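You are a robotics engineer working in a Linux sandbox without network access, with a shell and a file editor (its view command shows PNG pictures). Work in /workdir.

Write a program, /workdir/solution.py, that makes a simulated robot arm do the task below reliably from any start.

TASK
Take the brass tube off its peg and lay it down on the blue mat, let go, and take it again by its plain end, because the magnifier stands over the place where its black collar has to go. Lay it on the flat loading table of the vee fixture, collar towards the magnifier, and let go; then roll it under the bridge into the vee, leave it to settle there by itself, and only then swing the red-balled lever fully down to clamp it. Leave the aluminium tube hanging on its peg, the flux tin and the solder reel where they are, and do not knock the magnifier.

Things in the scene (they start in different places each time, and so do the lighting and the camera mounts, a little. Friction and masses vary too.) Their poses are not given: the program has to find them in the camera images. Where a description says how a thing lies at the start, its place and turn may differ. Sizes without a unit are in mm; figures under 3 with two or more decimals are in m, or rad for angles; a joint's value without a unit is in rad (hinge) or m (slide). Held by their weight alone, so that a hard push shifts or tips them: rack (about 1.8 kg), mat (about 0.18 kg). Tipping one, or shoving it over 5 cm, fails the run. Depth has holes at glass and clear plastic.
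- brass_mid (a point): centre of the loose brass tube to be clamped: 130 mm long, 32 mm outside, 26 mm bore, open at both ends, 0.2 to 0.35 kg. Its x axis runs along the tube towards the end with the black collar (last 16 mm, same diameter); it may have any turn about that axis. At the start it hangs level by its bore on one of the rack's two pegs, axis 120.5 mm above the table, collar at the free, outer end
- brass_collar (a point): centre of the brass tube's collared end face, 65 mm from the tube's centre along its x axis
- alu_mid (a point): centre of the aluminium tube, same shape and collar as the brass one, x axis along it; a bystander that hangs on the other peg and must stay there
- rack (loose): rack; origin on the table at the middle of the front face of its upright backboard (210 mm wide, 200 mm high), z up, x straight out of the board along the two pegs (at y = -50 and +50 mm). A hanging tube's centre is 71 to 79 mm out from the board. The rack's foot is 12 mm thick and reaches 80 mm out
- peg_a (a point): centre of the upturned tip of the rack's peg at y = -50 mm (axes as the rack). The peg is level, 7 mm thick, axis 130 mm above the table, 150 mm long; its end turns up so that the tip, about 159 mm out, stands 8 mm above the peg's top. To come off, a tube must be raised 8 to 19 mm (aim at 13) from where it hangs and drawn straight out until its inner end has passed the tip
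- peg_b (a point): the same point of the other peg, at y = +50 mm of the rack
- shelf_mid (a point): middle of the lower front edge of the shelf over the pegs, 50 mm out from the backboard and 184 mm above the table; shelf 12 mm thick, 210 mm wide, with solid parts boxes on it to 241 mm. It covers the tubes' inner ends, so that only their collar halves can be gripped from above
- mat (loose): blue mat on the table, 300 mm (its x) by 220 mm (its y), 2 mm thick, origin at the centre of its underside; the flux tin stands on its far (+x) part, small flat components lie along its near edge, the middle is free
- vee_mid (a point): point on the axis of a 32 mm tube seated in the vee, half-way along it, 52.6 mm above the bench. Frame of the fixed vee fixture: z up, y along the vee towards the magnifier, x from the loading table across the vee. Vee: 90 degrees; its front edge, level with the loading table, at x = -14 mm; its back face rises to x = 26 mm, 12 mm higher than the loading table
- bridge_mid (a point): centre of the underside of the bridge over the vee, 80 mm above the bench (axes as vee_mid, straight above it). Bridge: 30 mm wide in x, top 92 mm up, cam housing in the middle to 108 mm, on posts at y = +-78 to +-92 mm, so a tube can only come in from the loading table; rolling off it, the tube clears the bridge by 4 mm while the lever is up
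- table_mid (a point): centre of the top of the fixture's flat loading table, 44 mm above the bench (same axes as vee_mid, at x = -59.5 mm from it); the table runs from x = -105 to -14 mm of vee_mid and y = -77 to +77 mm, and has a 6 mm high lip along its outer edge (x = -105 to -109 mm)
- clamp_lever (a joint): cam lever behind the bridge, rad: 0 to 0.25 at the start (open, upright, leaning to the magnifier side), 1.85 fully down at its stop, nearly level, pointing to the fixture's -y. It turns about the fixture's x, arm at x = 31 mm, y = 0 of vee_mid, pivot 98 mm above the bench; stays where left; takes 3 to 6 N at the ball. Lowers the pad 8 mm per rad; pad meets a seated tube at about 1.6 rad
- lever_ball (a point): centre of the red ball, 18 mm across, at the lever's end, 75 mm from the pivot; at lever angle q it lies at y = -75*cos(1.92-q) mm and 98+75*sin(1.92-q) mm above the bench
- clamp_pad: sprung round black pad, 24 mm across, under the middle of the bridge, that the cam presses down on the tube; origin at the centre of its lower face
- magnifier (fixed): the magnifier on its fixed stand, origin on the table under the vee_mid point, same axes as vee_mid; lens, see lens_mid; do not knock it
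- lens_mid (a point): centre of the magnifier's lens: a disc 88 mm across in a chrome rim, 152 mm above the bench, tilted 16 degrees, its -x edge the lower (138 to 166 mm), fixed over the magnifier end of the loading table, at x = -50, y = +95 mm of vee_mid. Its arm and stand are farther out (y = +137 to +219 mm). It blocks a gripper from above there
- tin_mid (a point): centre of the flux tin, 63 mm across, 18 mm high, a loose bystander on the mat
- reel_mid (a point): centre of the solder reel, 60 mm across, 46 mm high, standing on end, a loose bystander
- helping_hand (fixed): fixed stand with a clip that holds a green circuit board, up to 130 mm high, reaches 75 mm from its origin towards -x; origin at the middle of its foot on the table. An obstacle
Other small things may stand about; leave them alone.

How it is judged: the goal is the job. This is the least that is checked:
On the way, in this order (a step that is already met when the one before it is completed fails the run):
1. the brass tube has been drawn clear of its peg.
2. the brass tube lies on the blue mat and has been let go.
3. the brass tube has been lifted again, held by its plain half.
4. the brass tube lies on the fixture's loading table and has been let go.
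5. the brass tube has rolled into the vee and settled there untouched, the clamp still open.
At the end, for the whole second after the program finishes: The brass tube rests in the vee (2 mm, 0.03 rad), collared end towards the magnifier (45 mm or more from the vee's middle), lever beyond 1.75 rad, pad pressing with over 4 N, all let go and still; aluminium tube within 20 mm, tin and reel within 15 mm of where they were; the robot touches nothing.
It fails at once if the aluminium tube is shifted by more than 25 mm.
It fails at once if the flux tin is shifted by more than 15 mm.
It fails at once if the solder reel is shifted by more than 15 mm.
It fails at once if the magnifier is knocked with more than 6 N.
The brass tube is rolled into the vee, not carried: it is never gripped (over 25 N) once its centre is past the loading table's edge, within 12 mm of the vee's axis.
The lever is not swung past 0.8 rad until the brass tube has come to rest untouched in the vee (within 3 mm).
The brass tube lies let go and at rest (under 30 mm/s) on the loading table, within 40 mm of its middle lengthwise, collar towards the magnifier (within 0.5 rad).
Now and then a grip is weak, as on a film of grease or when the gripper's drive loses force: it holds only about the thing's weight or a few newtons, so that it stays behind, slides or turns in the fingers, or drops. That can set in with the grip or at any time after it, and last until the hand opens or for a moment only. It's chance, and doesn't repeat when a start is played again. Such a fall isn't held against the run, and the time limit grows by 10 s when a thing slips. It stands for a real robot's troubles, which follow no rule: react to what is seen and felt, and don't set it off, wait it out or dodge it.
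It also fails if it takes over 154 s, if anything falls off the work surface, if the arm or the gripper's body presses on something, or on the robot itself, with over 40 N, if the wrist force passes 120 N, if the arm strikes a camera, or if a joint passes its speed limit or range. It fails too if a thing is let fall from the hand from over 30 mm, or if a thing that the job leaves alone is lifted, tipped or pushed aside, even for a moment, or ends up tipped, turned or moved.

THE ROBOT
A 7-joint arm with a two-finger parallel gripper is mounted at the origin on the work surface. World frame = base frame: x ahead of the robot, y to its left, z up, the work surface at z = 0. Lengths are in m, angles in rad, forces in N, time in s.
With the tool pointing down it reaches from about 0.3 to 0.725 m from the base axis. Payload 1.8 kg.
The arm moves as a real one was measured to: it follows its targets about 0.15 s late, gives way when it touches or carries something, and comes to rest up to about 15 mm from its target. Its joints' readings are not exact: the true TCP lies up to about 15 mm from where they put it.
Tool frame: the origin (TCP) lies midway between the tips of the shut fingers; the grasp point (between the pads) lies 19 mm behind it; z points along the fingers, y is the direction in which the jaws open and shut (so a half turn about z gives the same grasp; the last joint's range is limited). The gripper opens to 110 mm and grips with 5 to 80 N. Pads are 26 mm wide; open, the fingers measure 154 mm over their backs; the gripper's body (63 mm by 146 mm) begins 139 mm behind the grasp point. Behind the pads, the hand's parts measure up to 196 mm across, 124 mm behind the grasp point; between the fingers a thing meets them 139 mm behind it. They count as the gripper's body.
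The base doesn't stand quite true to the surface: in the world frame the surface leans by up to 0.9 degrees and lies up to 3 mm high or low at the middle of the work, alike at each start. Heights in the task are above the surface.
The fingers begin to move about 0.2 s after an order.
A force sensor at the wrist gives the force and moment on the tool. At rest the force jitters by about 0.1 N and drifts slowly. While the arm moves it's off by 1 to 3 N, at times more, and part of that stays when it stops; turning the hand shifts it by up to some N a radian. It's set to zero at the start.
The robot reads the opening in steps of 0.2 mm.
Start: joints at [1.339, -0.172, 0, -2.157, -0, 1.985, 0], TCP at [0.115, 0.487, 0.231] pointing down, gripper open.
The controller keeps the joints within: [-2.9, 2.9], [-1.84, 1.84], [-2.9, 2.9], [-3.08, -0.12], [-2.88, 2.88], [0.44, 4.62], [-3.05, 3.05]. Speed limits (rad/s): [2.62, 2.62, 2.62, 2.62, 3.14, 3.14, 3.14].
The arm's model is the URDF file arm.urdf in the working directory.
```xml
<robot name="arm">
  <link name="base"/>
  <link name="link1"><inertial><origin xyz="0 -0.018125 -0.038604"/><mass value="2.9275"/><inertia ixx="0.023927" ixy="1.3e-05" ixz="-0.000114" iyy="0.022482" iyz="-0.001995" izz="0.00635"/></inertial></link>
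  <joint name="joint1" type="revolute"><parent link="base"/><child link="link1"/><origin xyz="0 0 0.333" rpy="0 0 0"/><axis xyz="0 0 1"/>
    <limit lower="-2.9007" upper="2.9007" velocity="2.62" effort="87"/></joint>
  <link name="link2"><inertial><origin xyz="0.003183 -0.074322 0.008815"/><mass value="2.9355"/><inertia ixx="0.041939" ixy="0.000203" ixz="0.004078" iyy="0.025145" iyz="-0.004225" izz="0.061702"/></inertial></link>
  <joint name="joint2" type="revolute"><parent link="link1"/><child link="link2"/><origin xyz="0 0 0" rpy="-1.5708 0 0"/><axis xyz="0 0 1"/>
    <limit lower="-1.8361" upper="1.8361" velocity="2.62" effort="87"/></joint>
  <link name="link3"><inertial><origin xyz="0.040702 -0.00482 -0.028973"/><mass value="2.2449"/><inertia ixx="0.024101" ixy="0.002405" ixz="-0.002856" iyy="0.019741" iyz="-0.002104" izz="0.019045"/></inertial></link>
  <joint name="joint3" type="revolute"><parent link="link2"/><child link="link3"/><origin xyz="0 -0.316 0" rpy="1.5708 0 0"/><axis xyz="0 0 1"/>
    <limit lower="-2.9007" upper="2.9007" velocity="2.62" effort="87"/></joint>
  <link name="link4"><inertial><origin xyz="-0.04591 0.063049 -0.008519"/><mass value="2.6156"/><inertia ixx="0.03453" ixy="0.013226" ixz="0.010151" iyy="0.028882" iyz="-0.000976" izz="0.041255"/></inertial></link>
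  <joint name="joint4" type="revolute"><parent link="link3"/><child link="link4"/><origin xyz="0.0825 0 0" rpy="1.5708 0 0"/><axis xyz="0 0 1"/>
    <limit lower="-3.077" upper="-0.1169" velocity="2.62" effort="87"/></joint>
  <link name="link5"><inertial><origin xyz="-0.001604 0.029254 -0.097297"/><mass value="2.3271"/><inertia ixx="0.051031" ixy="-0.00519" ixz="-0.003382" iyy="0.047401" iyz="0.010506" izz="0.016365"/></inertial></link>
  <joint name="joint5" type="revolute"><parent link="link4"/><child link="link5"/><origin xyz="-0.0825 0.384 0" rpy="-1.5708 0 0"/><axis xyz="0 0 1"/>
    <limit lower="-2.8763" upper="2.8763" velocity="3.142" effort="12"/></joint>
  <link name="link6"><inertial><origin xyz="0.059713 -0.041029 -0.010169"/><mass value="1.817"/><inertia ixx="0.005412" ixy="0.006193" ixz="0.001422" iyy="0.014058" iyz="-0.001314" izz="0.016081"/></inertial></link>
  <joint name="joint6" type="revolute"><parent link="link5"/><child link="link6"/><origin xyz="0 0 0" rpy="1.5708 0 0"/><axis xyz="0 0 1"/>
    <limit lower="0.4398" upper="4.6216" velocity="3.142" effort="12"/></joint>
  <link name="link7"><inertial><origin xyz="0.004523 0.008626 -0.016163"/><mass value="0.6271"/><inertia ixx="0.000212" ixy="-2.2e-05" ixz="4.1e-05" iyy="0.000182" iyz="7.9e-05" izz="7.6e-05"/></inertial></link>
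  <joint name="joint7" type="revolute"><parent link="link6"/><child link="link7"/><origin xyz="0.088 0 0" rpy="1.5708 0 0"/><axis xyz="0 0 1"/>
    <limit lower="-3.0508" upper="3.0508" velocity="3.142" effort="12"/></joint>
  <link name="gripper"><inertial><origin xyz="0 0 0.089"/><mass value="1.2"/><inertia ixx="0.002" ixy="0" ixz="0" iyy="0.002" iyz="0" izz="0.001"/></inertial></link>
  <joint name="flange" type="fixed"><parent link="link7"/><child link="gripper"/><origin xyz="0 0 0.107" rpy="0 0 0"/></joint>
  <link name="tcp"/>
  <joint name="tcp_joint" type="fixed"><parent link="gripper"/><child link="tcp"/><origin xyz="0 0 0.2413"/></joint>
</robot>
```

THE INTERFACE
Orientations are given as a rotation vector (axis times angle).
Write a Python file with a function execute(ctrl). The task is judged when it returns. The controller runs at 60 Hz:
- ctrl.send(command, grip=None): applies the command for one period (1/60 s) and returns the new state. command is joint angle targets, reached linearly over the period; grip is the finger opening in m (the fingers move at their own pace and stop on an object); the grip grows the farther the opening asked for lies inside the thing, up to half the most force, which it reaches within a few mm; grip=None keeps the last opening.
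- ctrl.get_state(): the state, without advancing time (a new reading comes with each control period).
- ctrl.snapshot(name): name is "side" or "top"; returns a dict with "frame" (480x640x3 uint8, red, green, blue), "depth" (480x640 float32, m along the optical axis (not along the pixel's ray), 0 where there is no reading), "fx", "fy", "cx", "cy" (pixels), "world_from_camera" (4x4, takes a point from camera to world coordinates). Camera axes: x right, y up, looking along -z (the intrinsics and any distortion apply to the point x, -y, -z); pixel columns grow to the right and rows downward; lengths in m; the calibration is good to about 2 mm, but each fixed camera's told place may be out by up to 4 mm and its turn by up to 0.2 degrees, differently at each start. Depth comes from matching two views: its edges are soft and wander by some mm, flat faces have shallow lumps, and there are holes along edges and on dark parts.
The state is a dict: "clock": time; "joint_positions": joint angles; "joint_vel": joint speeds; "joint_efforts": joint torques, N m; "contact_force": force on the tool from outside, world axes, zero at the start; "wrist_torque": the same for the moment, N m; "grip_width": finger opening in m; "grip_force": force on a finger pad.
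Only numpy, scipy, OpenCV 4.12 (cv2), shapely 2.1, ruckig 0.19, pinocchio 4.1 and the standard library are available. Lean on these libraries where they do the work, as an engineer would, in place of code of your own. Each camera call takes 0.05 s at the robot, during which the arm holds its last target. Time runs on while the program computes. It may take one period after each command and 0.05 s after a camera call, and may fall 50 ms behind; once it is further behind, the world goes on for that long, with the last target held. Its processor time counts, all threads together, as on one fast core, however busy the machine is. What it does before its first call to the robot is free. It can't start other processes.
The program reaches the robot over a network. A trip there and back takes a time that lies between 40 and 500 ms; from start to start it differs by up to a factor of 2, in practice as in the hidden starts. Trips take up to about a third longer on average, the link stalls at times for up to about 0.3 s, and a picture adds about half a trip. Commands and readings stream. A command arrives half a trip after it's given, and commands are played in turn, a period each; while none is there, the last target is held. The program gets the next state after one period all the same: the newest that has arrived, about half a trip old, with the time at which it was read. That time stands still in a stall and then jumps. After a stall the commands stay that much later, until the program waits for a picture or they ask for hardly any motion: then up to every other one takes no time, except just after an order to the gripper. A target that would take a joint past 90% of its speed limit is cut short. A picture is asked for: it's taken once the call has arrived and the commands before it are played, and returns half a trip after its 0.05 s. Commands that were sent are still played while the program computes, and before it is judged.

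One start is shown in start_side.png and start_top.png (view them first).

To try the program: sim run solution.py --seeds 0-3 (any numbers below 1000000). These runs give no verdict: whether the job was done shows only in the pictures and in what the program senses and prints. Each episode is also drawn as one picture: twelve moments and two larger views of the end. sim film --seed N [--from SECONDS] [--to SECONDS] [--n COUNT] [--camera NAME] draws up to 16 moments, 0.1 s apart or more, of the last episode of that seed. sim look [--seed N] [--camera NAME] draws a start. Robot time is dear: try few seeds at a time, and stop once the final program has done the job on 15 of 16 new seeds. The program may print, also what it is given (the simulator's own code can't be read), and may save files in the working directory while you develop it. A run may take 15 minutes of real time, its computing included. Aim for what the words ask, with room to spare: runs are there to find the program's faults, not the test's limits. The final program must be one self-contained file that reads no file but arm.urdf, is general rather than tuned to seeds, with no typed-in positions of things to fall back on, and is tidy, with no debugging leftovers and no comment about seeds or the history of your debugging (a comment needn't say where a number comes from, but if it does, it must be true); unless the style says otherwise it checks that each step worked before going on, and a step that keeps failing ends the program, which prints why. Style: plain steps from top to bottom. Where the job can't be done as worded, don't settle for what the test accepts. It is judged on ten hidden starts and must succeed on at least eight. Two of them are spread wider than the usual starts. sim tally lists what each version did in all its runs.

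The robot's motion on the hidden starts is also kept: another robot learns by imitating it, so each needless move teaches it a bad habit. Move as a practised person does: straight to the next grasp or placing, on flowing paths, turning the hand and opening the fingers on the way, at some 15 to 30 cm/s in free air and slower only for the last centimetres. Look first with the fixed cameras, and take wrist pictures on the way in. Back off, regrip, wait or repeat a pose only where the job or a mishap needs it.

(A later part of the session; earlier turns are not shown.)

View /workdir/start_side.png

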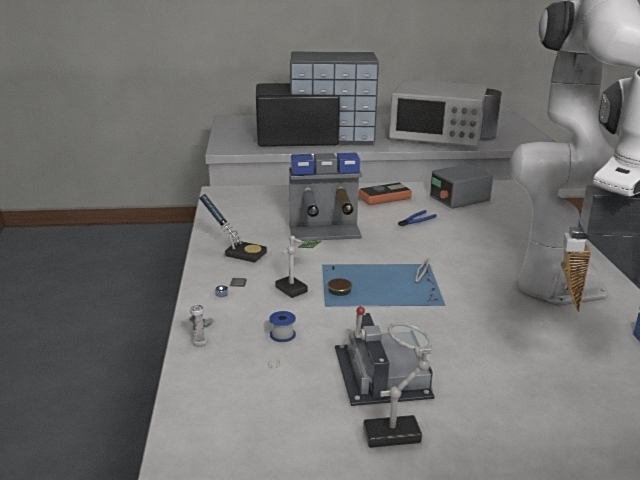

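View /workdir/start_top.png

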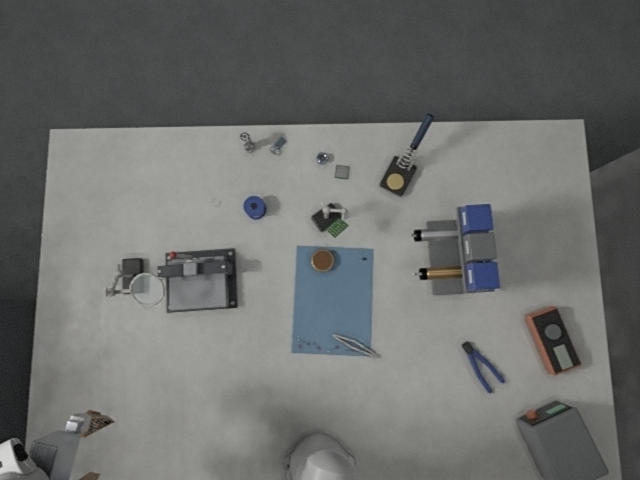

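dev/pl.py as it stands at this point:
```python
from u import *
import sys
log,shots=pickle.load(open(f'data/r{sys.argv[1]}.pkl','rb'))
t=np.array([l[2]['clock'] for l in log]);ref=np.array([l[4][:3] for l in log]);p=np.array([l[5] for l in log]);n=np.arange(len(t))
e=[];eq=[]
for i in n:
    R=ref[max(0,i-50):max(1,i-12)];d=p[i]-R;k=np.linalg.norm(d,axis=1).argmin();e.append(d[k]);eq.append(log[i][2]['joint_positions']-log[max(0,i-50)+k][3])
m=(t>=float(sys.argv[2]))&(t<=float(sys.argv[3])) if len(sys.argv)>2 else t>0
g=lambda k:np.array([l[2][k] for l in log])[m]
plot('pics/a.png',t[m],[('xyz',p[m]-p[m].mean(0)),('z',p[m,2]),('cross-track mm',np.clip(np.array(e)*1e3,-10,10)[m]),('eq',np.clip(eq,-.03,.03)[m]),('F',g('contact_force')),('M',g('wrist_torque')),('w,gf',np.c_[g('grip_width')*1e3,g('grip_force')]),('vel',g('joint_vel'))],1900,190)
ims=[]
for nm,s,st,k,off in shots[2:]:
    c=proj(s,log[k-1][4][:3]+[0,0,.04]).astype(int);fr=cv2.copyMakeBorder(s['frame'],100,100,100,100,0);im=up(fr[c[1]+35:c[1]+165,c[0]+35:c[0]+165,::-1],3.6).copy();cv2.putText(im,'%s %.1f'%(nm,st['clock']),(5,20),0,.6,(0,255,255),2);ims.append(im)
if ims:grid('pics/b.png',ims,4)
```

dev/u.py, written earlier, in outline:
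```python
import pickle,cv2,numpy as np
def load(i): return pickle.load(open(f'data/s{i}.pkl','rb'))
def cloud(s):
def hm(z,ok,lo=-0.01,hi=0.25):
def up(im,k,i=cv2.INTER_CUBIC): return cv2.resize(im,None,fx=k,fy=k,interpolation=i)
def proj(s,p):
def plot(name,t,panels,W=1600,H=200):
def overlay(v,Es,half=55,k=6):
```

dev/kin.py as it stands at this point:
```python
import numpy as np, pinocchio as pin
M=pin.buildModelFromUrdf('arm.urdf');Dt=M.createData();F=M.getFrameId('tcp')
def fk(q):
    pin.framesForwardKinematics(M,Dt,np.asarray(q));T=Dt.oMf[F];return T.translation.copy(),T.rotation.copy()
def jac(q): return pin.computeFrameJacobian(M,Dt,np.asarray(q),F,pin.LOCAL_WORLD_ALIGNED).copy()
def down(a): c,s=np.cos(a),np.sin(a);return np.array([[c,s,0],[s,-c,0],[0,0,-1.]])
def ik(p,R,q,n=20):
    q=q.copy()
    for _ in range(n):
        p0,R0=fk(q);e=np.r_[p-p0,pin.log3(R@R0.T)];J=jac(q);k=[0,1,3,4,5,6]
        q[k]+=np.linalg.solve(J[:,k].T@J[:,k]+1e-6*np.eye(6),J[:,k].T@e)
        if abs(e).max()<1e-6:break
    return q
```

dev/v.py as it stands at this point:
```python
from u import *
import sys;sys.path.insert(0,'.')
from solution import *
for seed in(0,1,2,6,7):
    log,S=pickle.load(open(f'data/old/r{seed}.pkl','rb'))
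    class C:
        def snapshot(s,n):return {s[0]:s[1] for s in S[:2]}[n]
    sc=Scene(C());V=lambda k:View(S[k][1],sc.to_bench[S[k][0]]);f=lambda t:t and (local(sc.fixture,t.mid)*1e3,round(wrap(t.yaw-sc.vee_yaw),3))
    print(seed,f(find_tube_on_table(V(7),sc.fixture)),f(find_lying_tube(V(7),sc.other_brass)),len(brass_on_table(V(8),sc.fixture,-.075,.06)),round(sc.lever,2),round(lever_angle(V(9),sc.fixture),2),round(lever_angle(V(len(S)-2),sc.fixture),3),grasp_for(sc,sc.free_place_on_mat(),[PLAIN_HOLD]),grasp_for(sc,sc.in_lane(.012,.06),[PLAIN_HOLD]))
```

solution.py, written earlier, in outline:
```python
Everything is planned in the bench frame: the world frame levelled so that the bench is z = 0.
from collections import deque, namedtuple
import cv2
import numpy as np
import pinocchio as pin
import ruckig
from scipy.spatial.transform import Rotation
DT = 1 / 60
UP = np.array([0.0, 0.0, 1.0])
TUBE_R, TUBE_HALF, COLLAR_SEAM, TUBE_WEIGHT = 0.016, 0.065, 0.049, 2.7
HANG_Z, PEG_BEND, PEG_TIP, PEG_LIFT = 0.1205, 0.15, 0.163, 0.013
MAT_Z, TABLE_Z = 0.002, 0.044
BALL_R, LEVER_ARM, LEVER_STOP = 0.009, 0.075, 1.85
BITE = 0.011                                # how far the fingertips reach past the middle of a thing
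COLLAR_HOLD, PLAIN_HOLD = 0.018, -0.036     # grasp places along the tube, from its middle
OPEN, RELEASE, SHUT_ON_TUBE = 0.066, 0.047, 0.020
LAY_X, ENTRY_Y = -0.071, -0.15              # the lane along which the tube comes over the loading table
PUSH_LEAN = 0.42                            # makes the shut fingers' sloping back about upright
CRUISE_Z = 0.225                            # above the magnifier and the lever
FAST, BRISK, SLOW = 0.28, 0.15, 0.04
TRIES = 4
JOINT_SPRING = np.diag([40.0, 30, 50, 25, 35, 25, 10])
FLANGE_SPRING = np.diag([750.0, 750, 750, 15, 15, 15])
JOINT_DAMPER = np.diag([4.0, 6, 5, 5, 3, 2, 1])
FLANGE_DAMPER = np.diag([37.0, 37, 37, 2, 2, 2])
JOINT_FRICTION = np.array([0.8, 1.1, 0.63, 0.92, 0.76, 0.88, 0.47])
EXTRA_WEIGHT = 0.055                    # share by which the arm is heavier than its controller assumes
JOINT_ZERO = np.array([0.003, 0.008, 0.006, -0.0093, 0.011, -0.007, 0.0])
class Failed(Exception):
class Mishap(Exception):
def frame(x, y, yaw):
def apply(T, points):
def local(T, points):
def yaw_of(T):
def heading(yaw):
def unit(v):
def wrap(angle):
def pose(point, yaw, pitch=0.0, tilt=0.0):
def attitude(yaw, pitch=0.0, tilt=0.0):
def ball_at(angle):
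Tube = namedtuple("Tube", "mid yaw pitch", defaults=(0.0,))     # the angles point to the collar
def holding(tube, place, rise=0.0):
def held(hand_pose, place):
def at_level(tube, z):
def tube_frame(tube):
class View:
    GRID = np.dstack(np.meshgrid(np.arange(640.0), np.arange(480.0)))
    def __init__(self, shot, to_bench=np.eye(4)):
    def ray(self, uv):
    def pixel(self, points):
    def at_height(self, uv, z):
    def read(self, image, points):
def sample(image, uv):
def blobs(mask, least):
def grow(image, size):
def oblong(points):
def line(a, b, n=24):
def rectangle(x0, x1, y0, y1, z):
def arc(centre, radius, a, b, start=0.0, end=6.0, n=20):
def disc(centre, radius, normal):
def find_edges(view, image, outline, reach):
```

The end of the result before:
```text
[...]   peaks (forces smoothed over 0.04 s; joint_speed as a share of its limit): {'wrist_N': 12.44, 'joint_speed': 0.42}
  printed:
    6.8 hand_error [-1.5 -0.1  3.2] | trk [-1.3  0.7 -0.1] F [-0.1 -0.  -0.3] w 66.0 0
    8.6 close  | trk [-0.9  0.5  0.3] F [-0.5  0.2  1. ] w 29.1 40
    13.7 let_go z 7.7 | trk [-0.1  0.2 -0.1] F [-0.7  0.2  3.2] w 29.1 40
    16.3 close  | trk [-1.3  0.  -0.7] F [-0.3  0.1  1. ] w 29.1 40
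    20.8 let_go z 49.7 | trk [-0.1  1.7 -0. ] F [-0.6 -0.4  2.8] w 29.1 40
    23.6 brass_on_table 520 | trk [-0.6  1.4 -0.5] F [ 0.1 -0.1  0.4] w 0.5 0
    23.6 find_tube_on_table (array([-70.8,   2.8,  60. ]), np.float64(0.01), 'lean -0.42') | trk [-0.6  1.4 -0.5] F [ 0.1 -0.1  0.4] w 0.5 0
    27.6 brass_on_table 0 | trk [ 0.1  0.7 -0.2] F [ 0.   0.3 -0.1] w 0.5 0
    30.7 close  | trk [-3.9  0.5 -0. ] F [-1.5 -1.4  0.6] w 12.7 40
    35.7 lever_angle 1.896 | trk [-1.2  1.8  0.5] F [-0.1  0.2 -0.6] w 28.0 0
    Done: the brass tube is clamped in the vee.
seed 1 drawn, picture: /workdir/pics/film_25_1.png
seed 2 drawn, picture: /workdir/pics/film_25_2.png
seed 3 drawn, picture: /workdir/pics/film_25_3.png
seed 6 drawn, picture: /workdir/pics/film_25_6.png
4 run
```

```bash
cd /workdir; python dev/pl.py 2 7 54; cp pics/a.png pics/a2.png; python dev/pl.py 6 7 37; sim film --seed 6 --from 8.5 --to 13 --n 12
```

View /workdir/pics/a2.png

View /workdir/pics/a.png

View /workdir/pics/film_25_2.png

```text
picture: /workdir/pics/part_0_6.png
```

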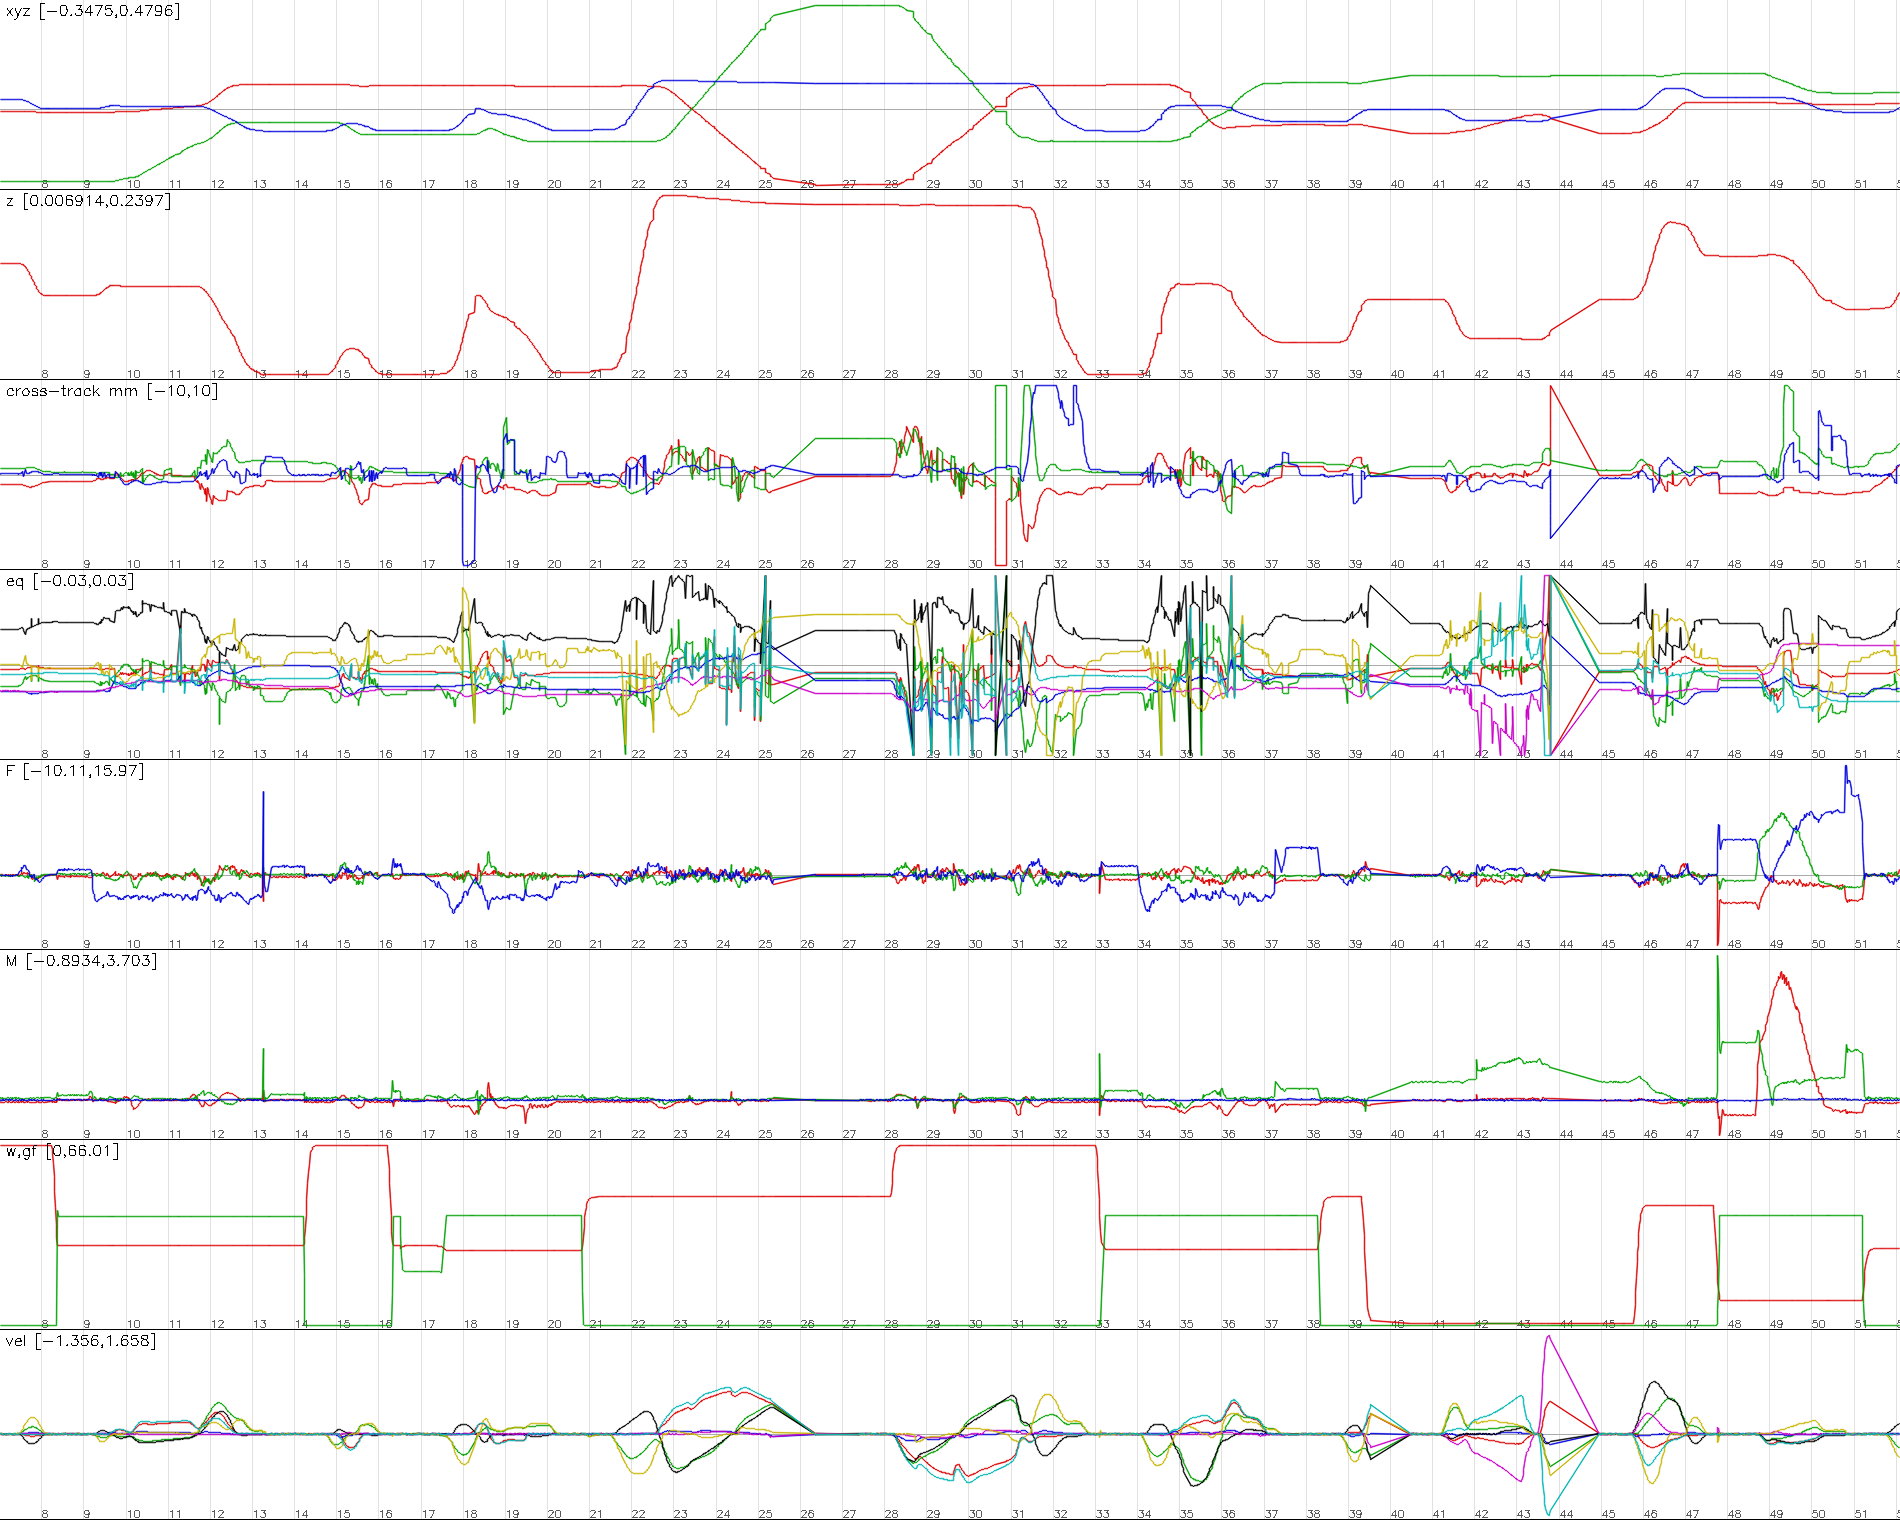

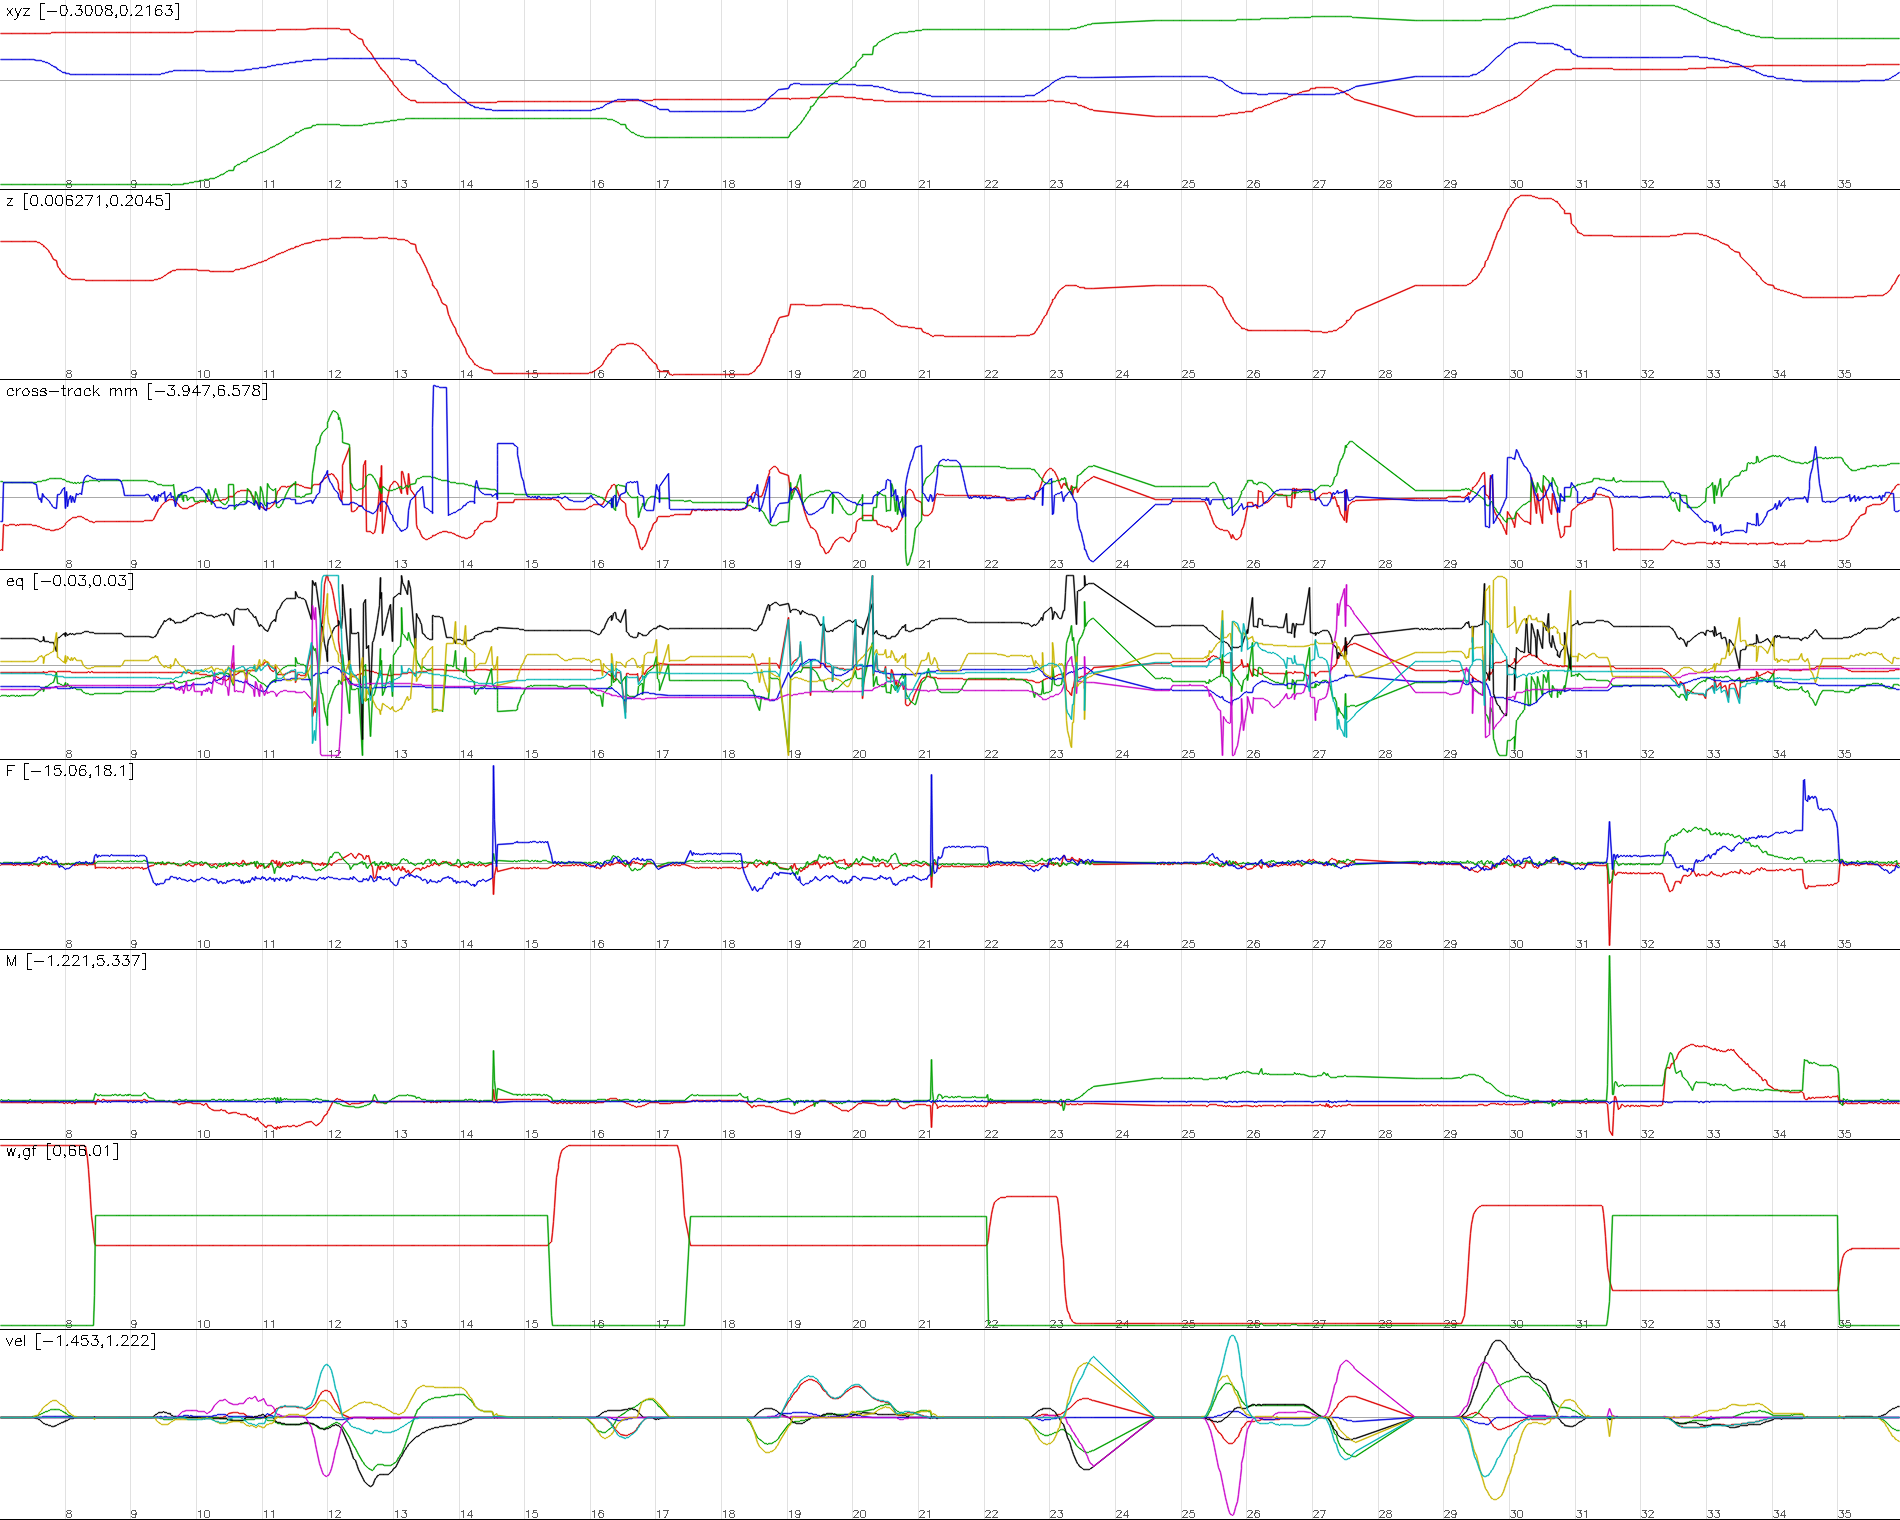

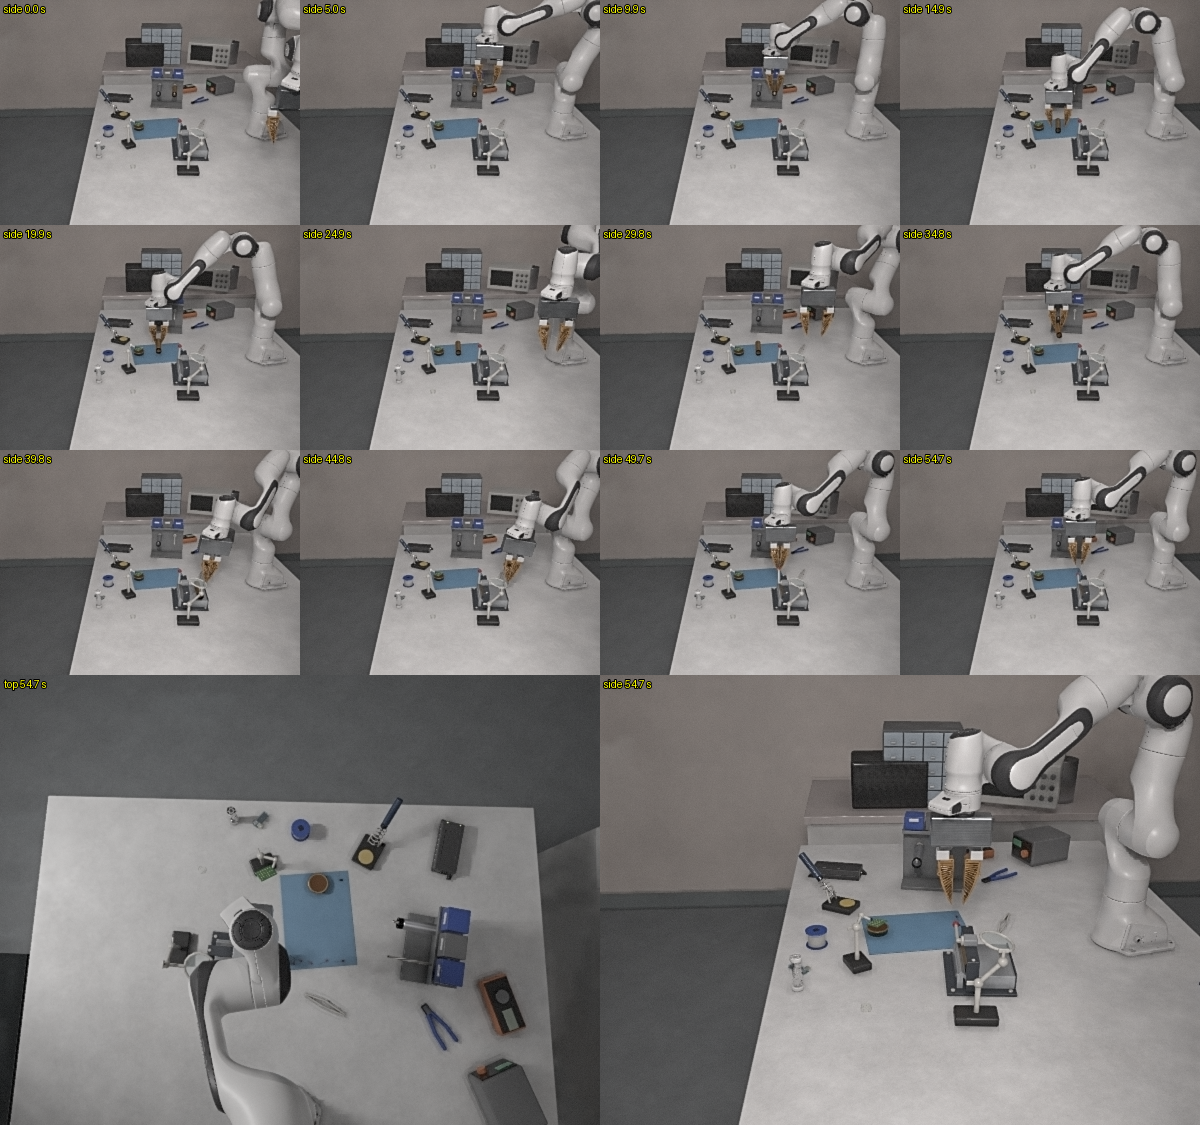

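```bash
cd /workdir; cat > dev/v.py <<'E'
from u import *
import sys;sys.path.insert(0,'.')
from solution import *
import kin
for seed in(1,2,3,6):
    log,S=pickle.load(open(f'data/r{seed}.pkl','rb'))
    class C:
        def snapshot(s,n):return {s[0]:s[1] for s in S[:2]}[n]
    sc=Scene(C());V=lambda k:View(S[k][1],sc.to_bench[S[k][0]])
    k0,k1=S[-3][3],S[-2][3];seen=set();o=[]
    for l in log[k0+50:k1]:
        if l[2]['clock'] not in seen:seen.add(l[2]['clock']);o.append('%d:%.1f'%(local(sc.fixture,l[5])[0]*1e3,l[2]['grip_force']))
    print(seed,' '.join(o[::2]))
    t=find_tube_on_table(V(-3),sc.fixture);t2,sh=fit_tube(V(-3),t);print('   plain',local(sc.fixture,t.mid)*1e3,'collar',local(sc.fixture,t2.mid)*1e3,sh)
    st=S[-1][2];p,R=kin.fk(st['joint_positions']+JOINT_ZERO);T=np.eye(4);T[:3,:3]=R;T[:3,3]=p;T=sc.level@T;T[:3,3]+=S[-1][4]
    print('   end hand err',hand_error(V(-1),T,st['grip_width']))
E
python dev/v.py
```

View /workdir/pics/part_0_6.png

```text
1 -106:0.0 -104:0.0 -102:0.0 -101:0.0 -100:0.0 -99:0.0 -98:0.0 -98:0.0 -97:0.0 -96:0.0 -96:0.0 -95:0.0 -94:0.0 -92:0.0 -90:1.9 -87:0.0 -85:0.0 -83:0.2 -80:0.0 -78:0.0 -76:0.0 -74:0.0 -72:0.0 -70:0.0 -67:0.0 -65:0.0 -62:0.0 -60:0.0 -58:0.0 -57:0.0 -55:0.0 -53:0.0 -51:0.0 -47:0.0 -45:0.0 -42:0.0 -40:0.0 -38:0.0 -36:0.0 -34:0.0 -32:0.0 -31:0.0 -30:0.0 -29:0.0 -29:0.0 -29:0.0 -28:0.0 -28:0.0 -28:0.0 -29:0.0 -31:0.0 -33:0.0 -36:0.0 -39:0.0 -45:0.0 -49:0.0 -53:0.0 -57:0.0 -62:0.0 -65:0.0 -70:0.0 -74:0.0 -81:0.0 -85:0.0 -89:0.0 -94:0.0
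   plain [-65.1473   3.4433  60.    ] collar [-65.1658   2.7457  60.    ] 0.6
   end hand err [0.0007 0.0001 0.0008]
2 -110:0.0 -110:0.0 -110:0.0 -110:0.0 -109:0.0 -108:0.0 -107:0.0 -106:0.0 -105:0.0 -104:0.0 -103:0.0 -102:0.0 -101:0.0 -101:0.0 -100:0.0 -99:0.0 -99:0.0 -98:0.0 -97:0.0 -96:0.0 -94:0.0 -93:0.0 -91:0.0 -89:0.7 -84:0.4 -82:0.5 -81:0.6 -79:0.6 -78:0.5 -76:0.5 -74:0.5 -72:0.5 -71:0.5 -68:0.5 -66:0.5 -64:0.5 -63:0.5 -59:0.5 -58:0.5 -56:0.5 -54:0.4 -52:0.5 -50:0.5 -48:0.4 -47:0.5 -45:0.4 -44:0.4 -42:0.4 -40:0.4 -39:0.4 -37:0.4 -34:0.3 -32:0.0 -30:0.0 -29:0.0 -29:0.0 -28:0.0 -27:0.0 -27:0.0 -26:0.0 -26:0.0 -26:0.0 -26:0.0 -26:0.0 -26:0.0 -26:0.0 -27:0.0 -28:0.0 -30:0.0 -32:0.0 -38:0.0
   plain [-69.7316   4.0909  60.    ] collar [-69.5504   4.0082  60.    ] 0.52
   end hand err [ 0.0014 -0.0001  0.0017]
3 -110:0.0 -110:0.0 -109:0.0 -109:0.0 -109:0.0 -108:0.0 -108:0.0 -107:0.0 -106:0.0 -106:0.0 -105:0.0 -104:0.0 -103:0.0 -102:0.0 -102:0.0 -101:0.0 -98:0.0 -96:0.0 -94:0.0 -92:0.0 -87:0.0 -85:0.0 -83:0.0 -81:0.0 -78:0.0 -75:0.0 -73:0.0 -71:0.0 -68:0.0 -66:0.0 -64:0.0 -62:0.0 -59:0.0 -57:0.0 -56:0.0 -54:0.0 -51:0.0 -49:0.0 -47:0.0 -43:0.0 -40:0.0 -38:0.1 -36:0.0 -33:0.0 -31:0.0 -30:0.0 -28:0.0 -27:0.0 -27:0.0 -26:0.0 -26:0.0 -26:0.0 -26:0.0 -27:0.0 -28:0.0 -30:0.0 -32:0.0 -35:0.0 -39:0.0 -43:0.0 -47:0.0 -56:0.0 -60:0.0 -64:0.0 -68:0.0
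   plain [-70.8324   2.7909  60.    ] collar [-63.983   -0.2014  60.    ] 0.68
   end hand err [0.0011 0.0002 0.0006]
6 -110:0.0 -110:0.0 -110:0.0 -109:0.0 -109:0.0 -108:0.0 -106:0.0 -105:0.0 -104:0.0 -103:0.0 -102:0.0 -101:0.0 -100:0.0 -100:0.0 -99:0.0 -98:0.0 -97:0.0 -96:0.0 -95:0.0 -89:0.1 -87:0.0 -85:0.0 -83:0.5 -80:0.0 -79:0.0 -76:0.0 -74:0.0 -71:0.0 -69:0.0 -66:0.0 -64:0.0 -62:0.0 -60:0.0 -57:0.0 -53:0.0 -51:0.0 -49:0.0 -46:0.1 -45:0.0 -43:0.0 -41:0.0 -38:0.0 -36:0.0 -29:0.0 -28:0.0 -27:0.0 -27:0.0 -26:0.0 -26:0.0 -26:0.0 -26:0.0 -26:0.0 -26:0.0 -27:0.0 -29:0.0 -32:0.0 -35:0.0 -38:0.0 -42:0.0 -46:0.0 -49:0.0 -53:0.0 -57:0.0 -62:0.0
   plain [-65.7559   6.6646  60.    ] collar [-67.2525   4.0601  60.    ] 0.72
   end hand err [-0.0002 -0.      0.001 ]
```

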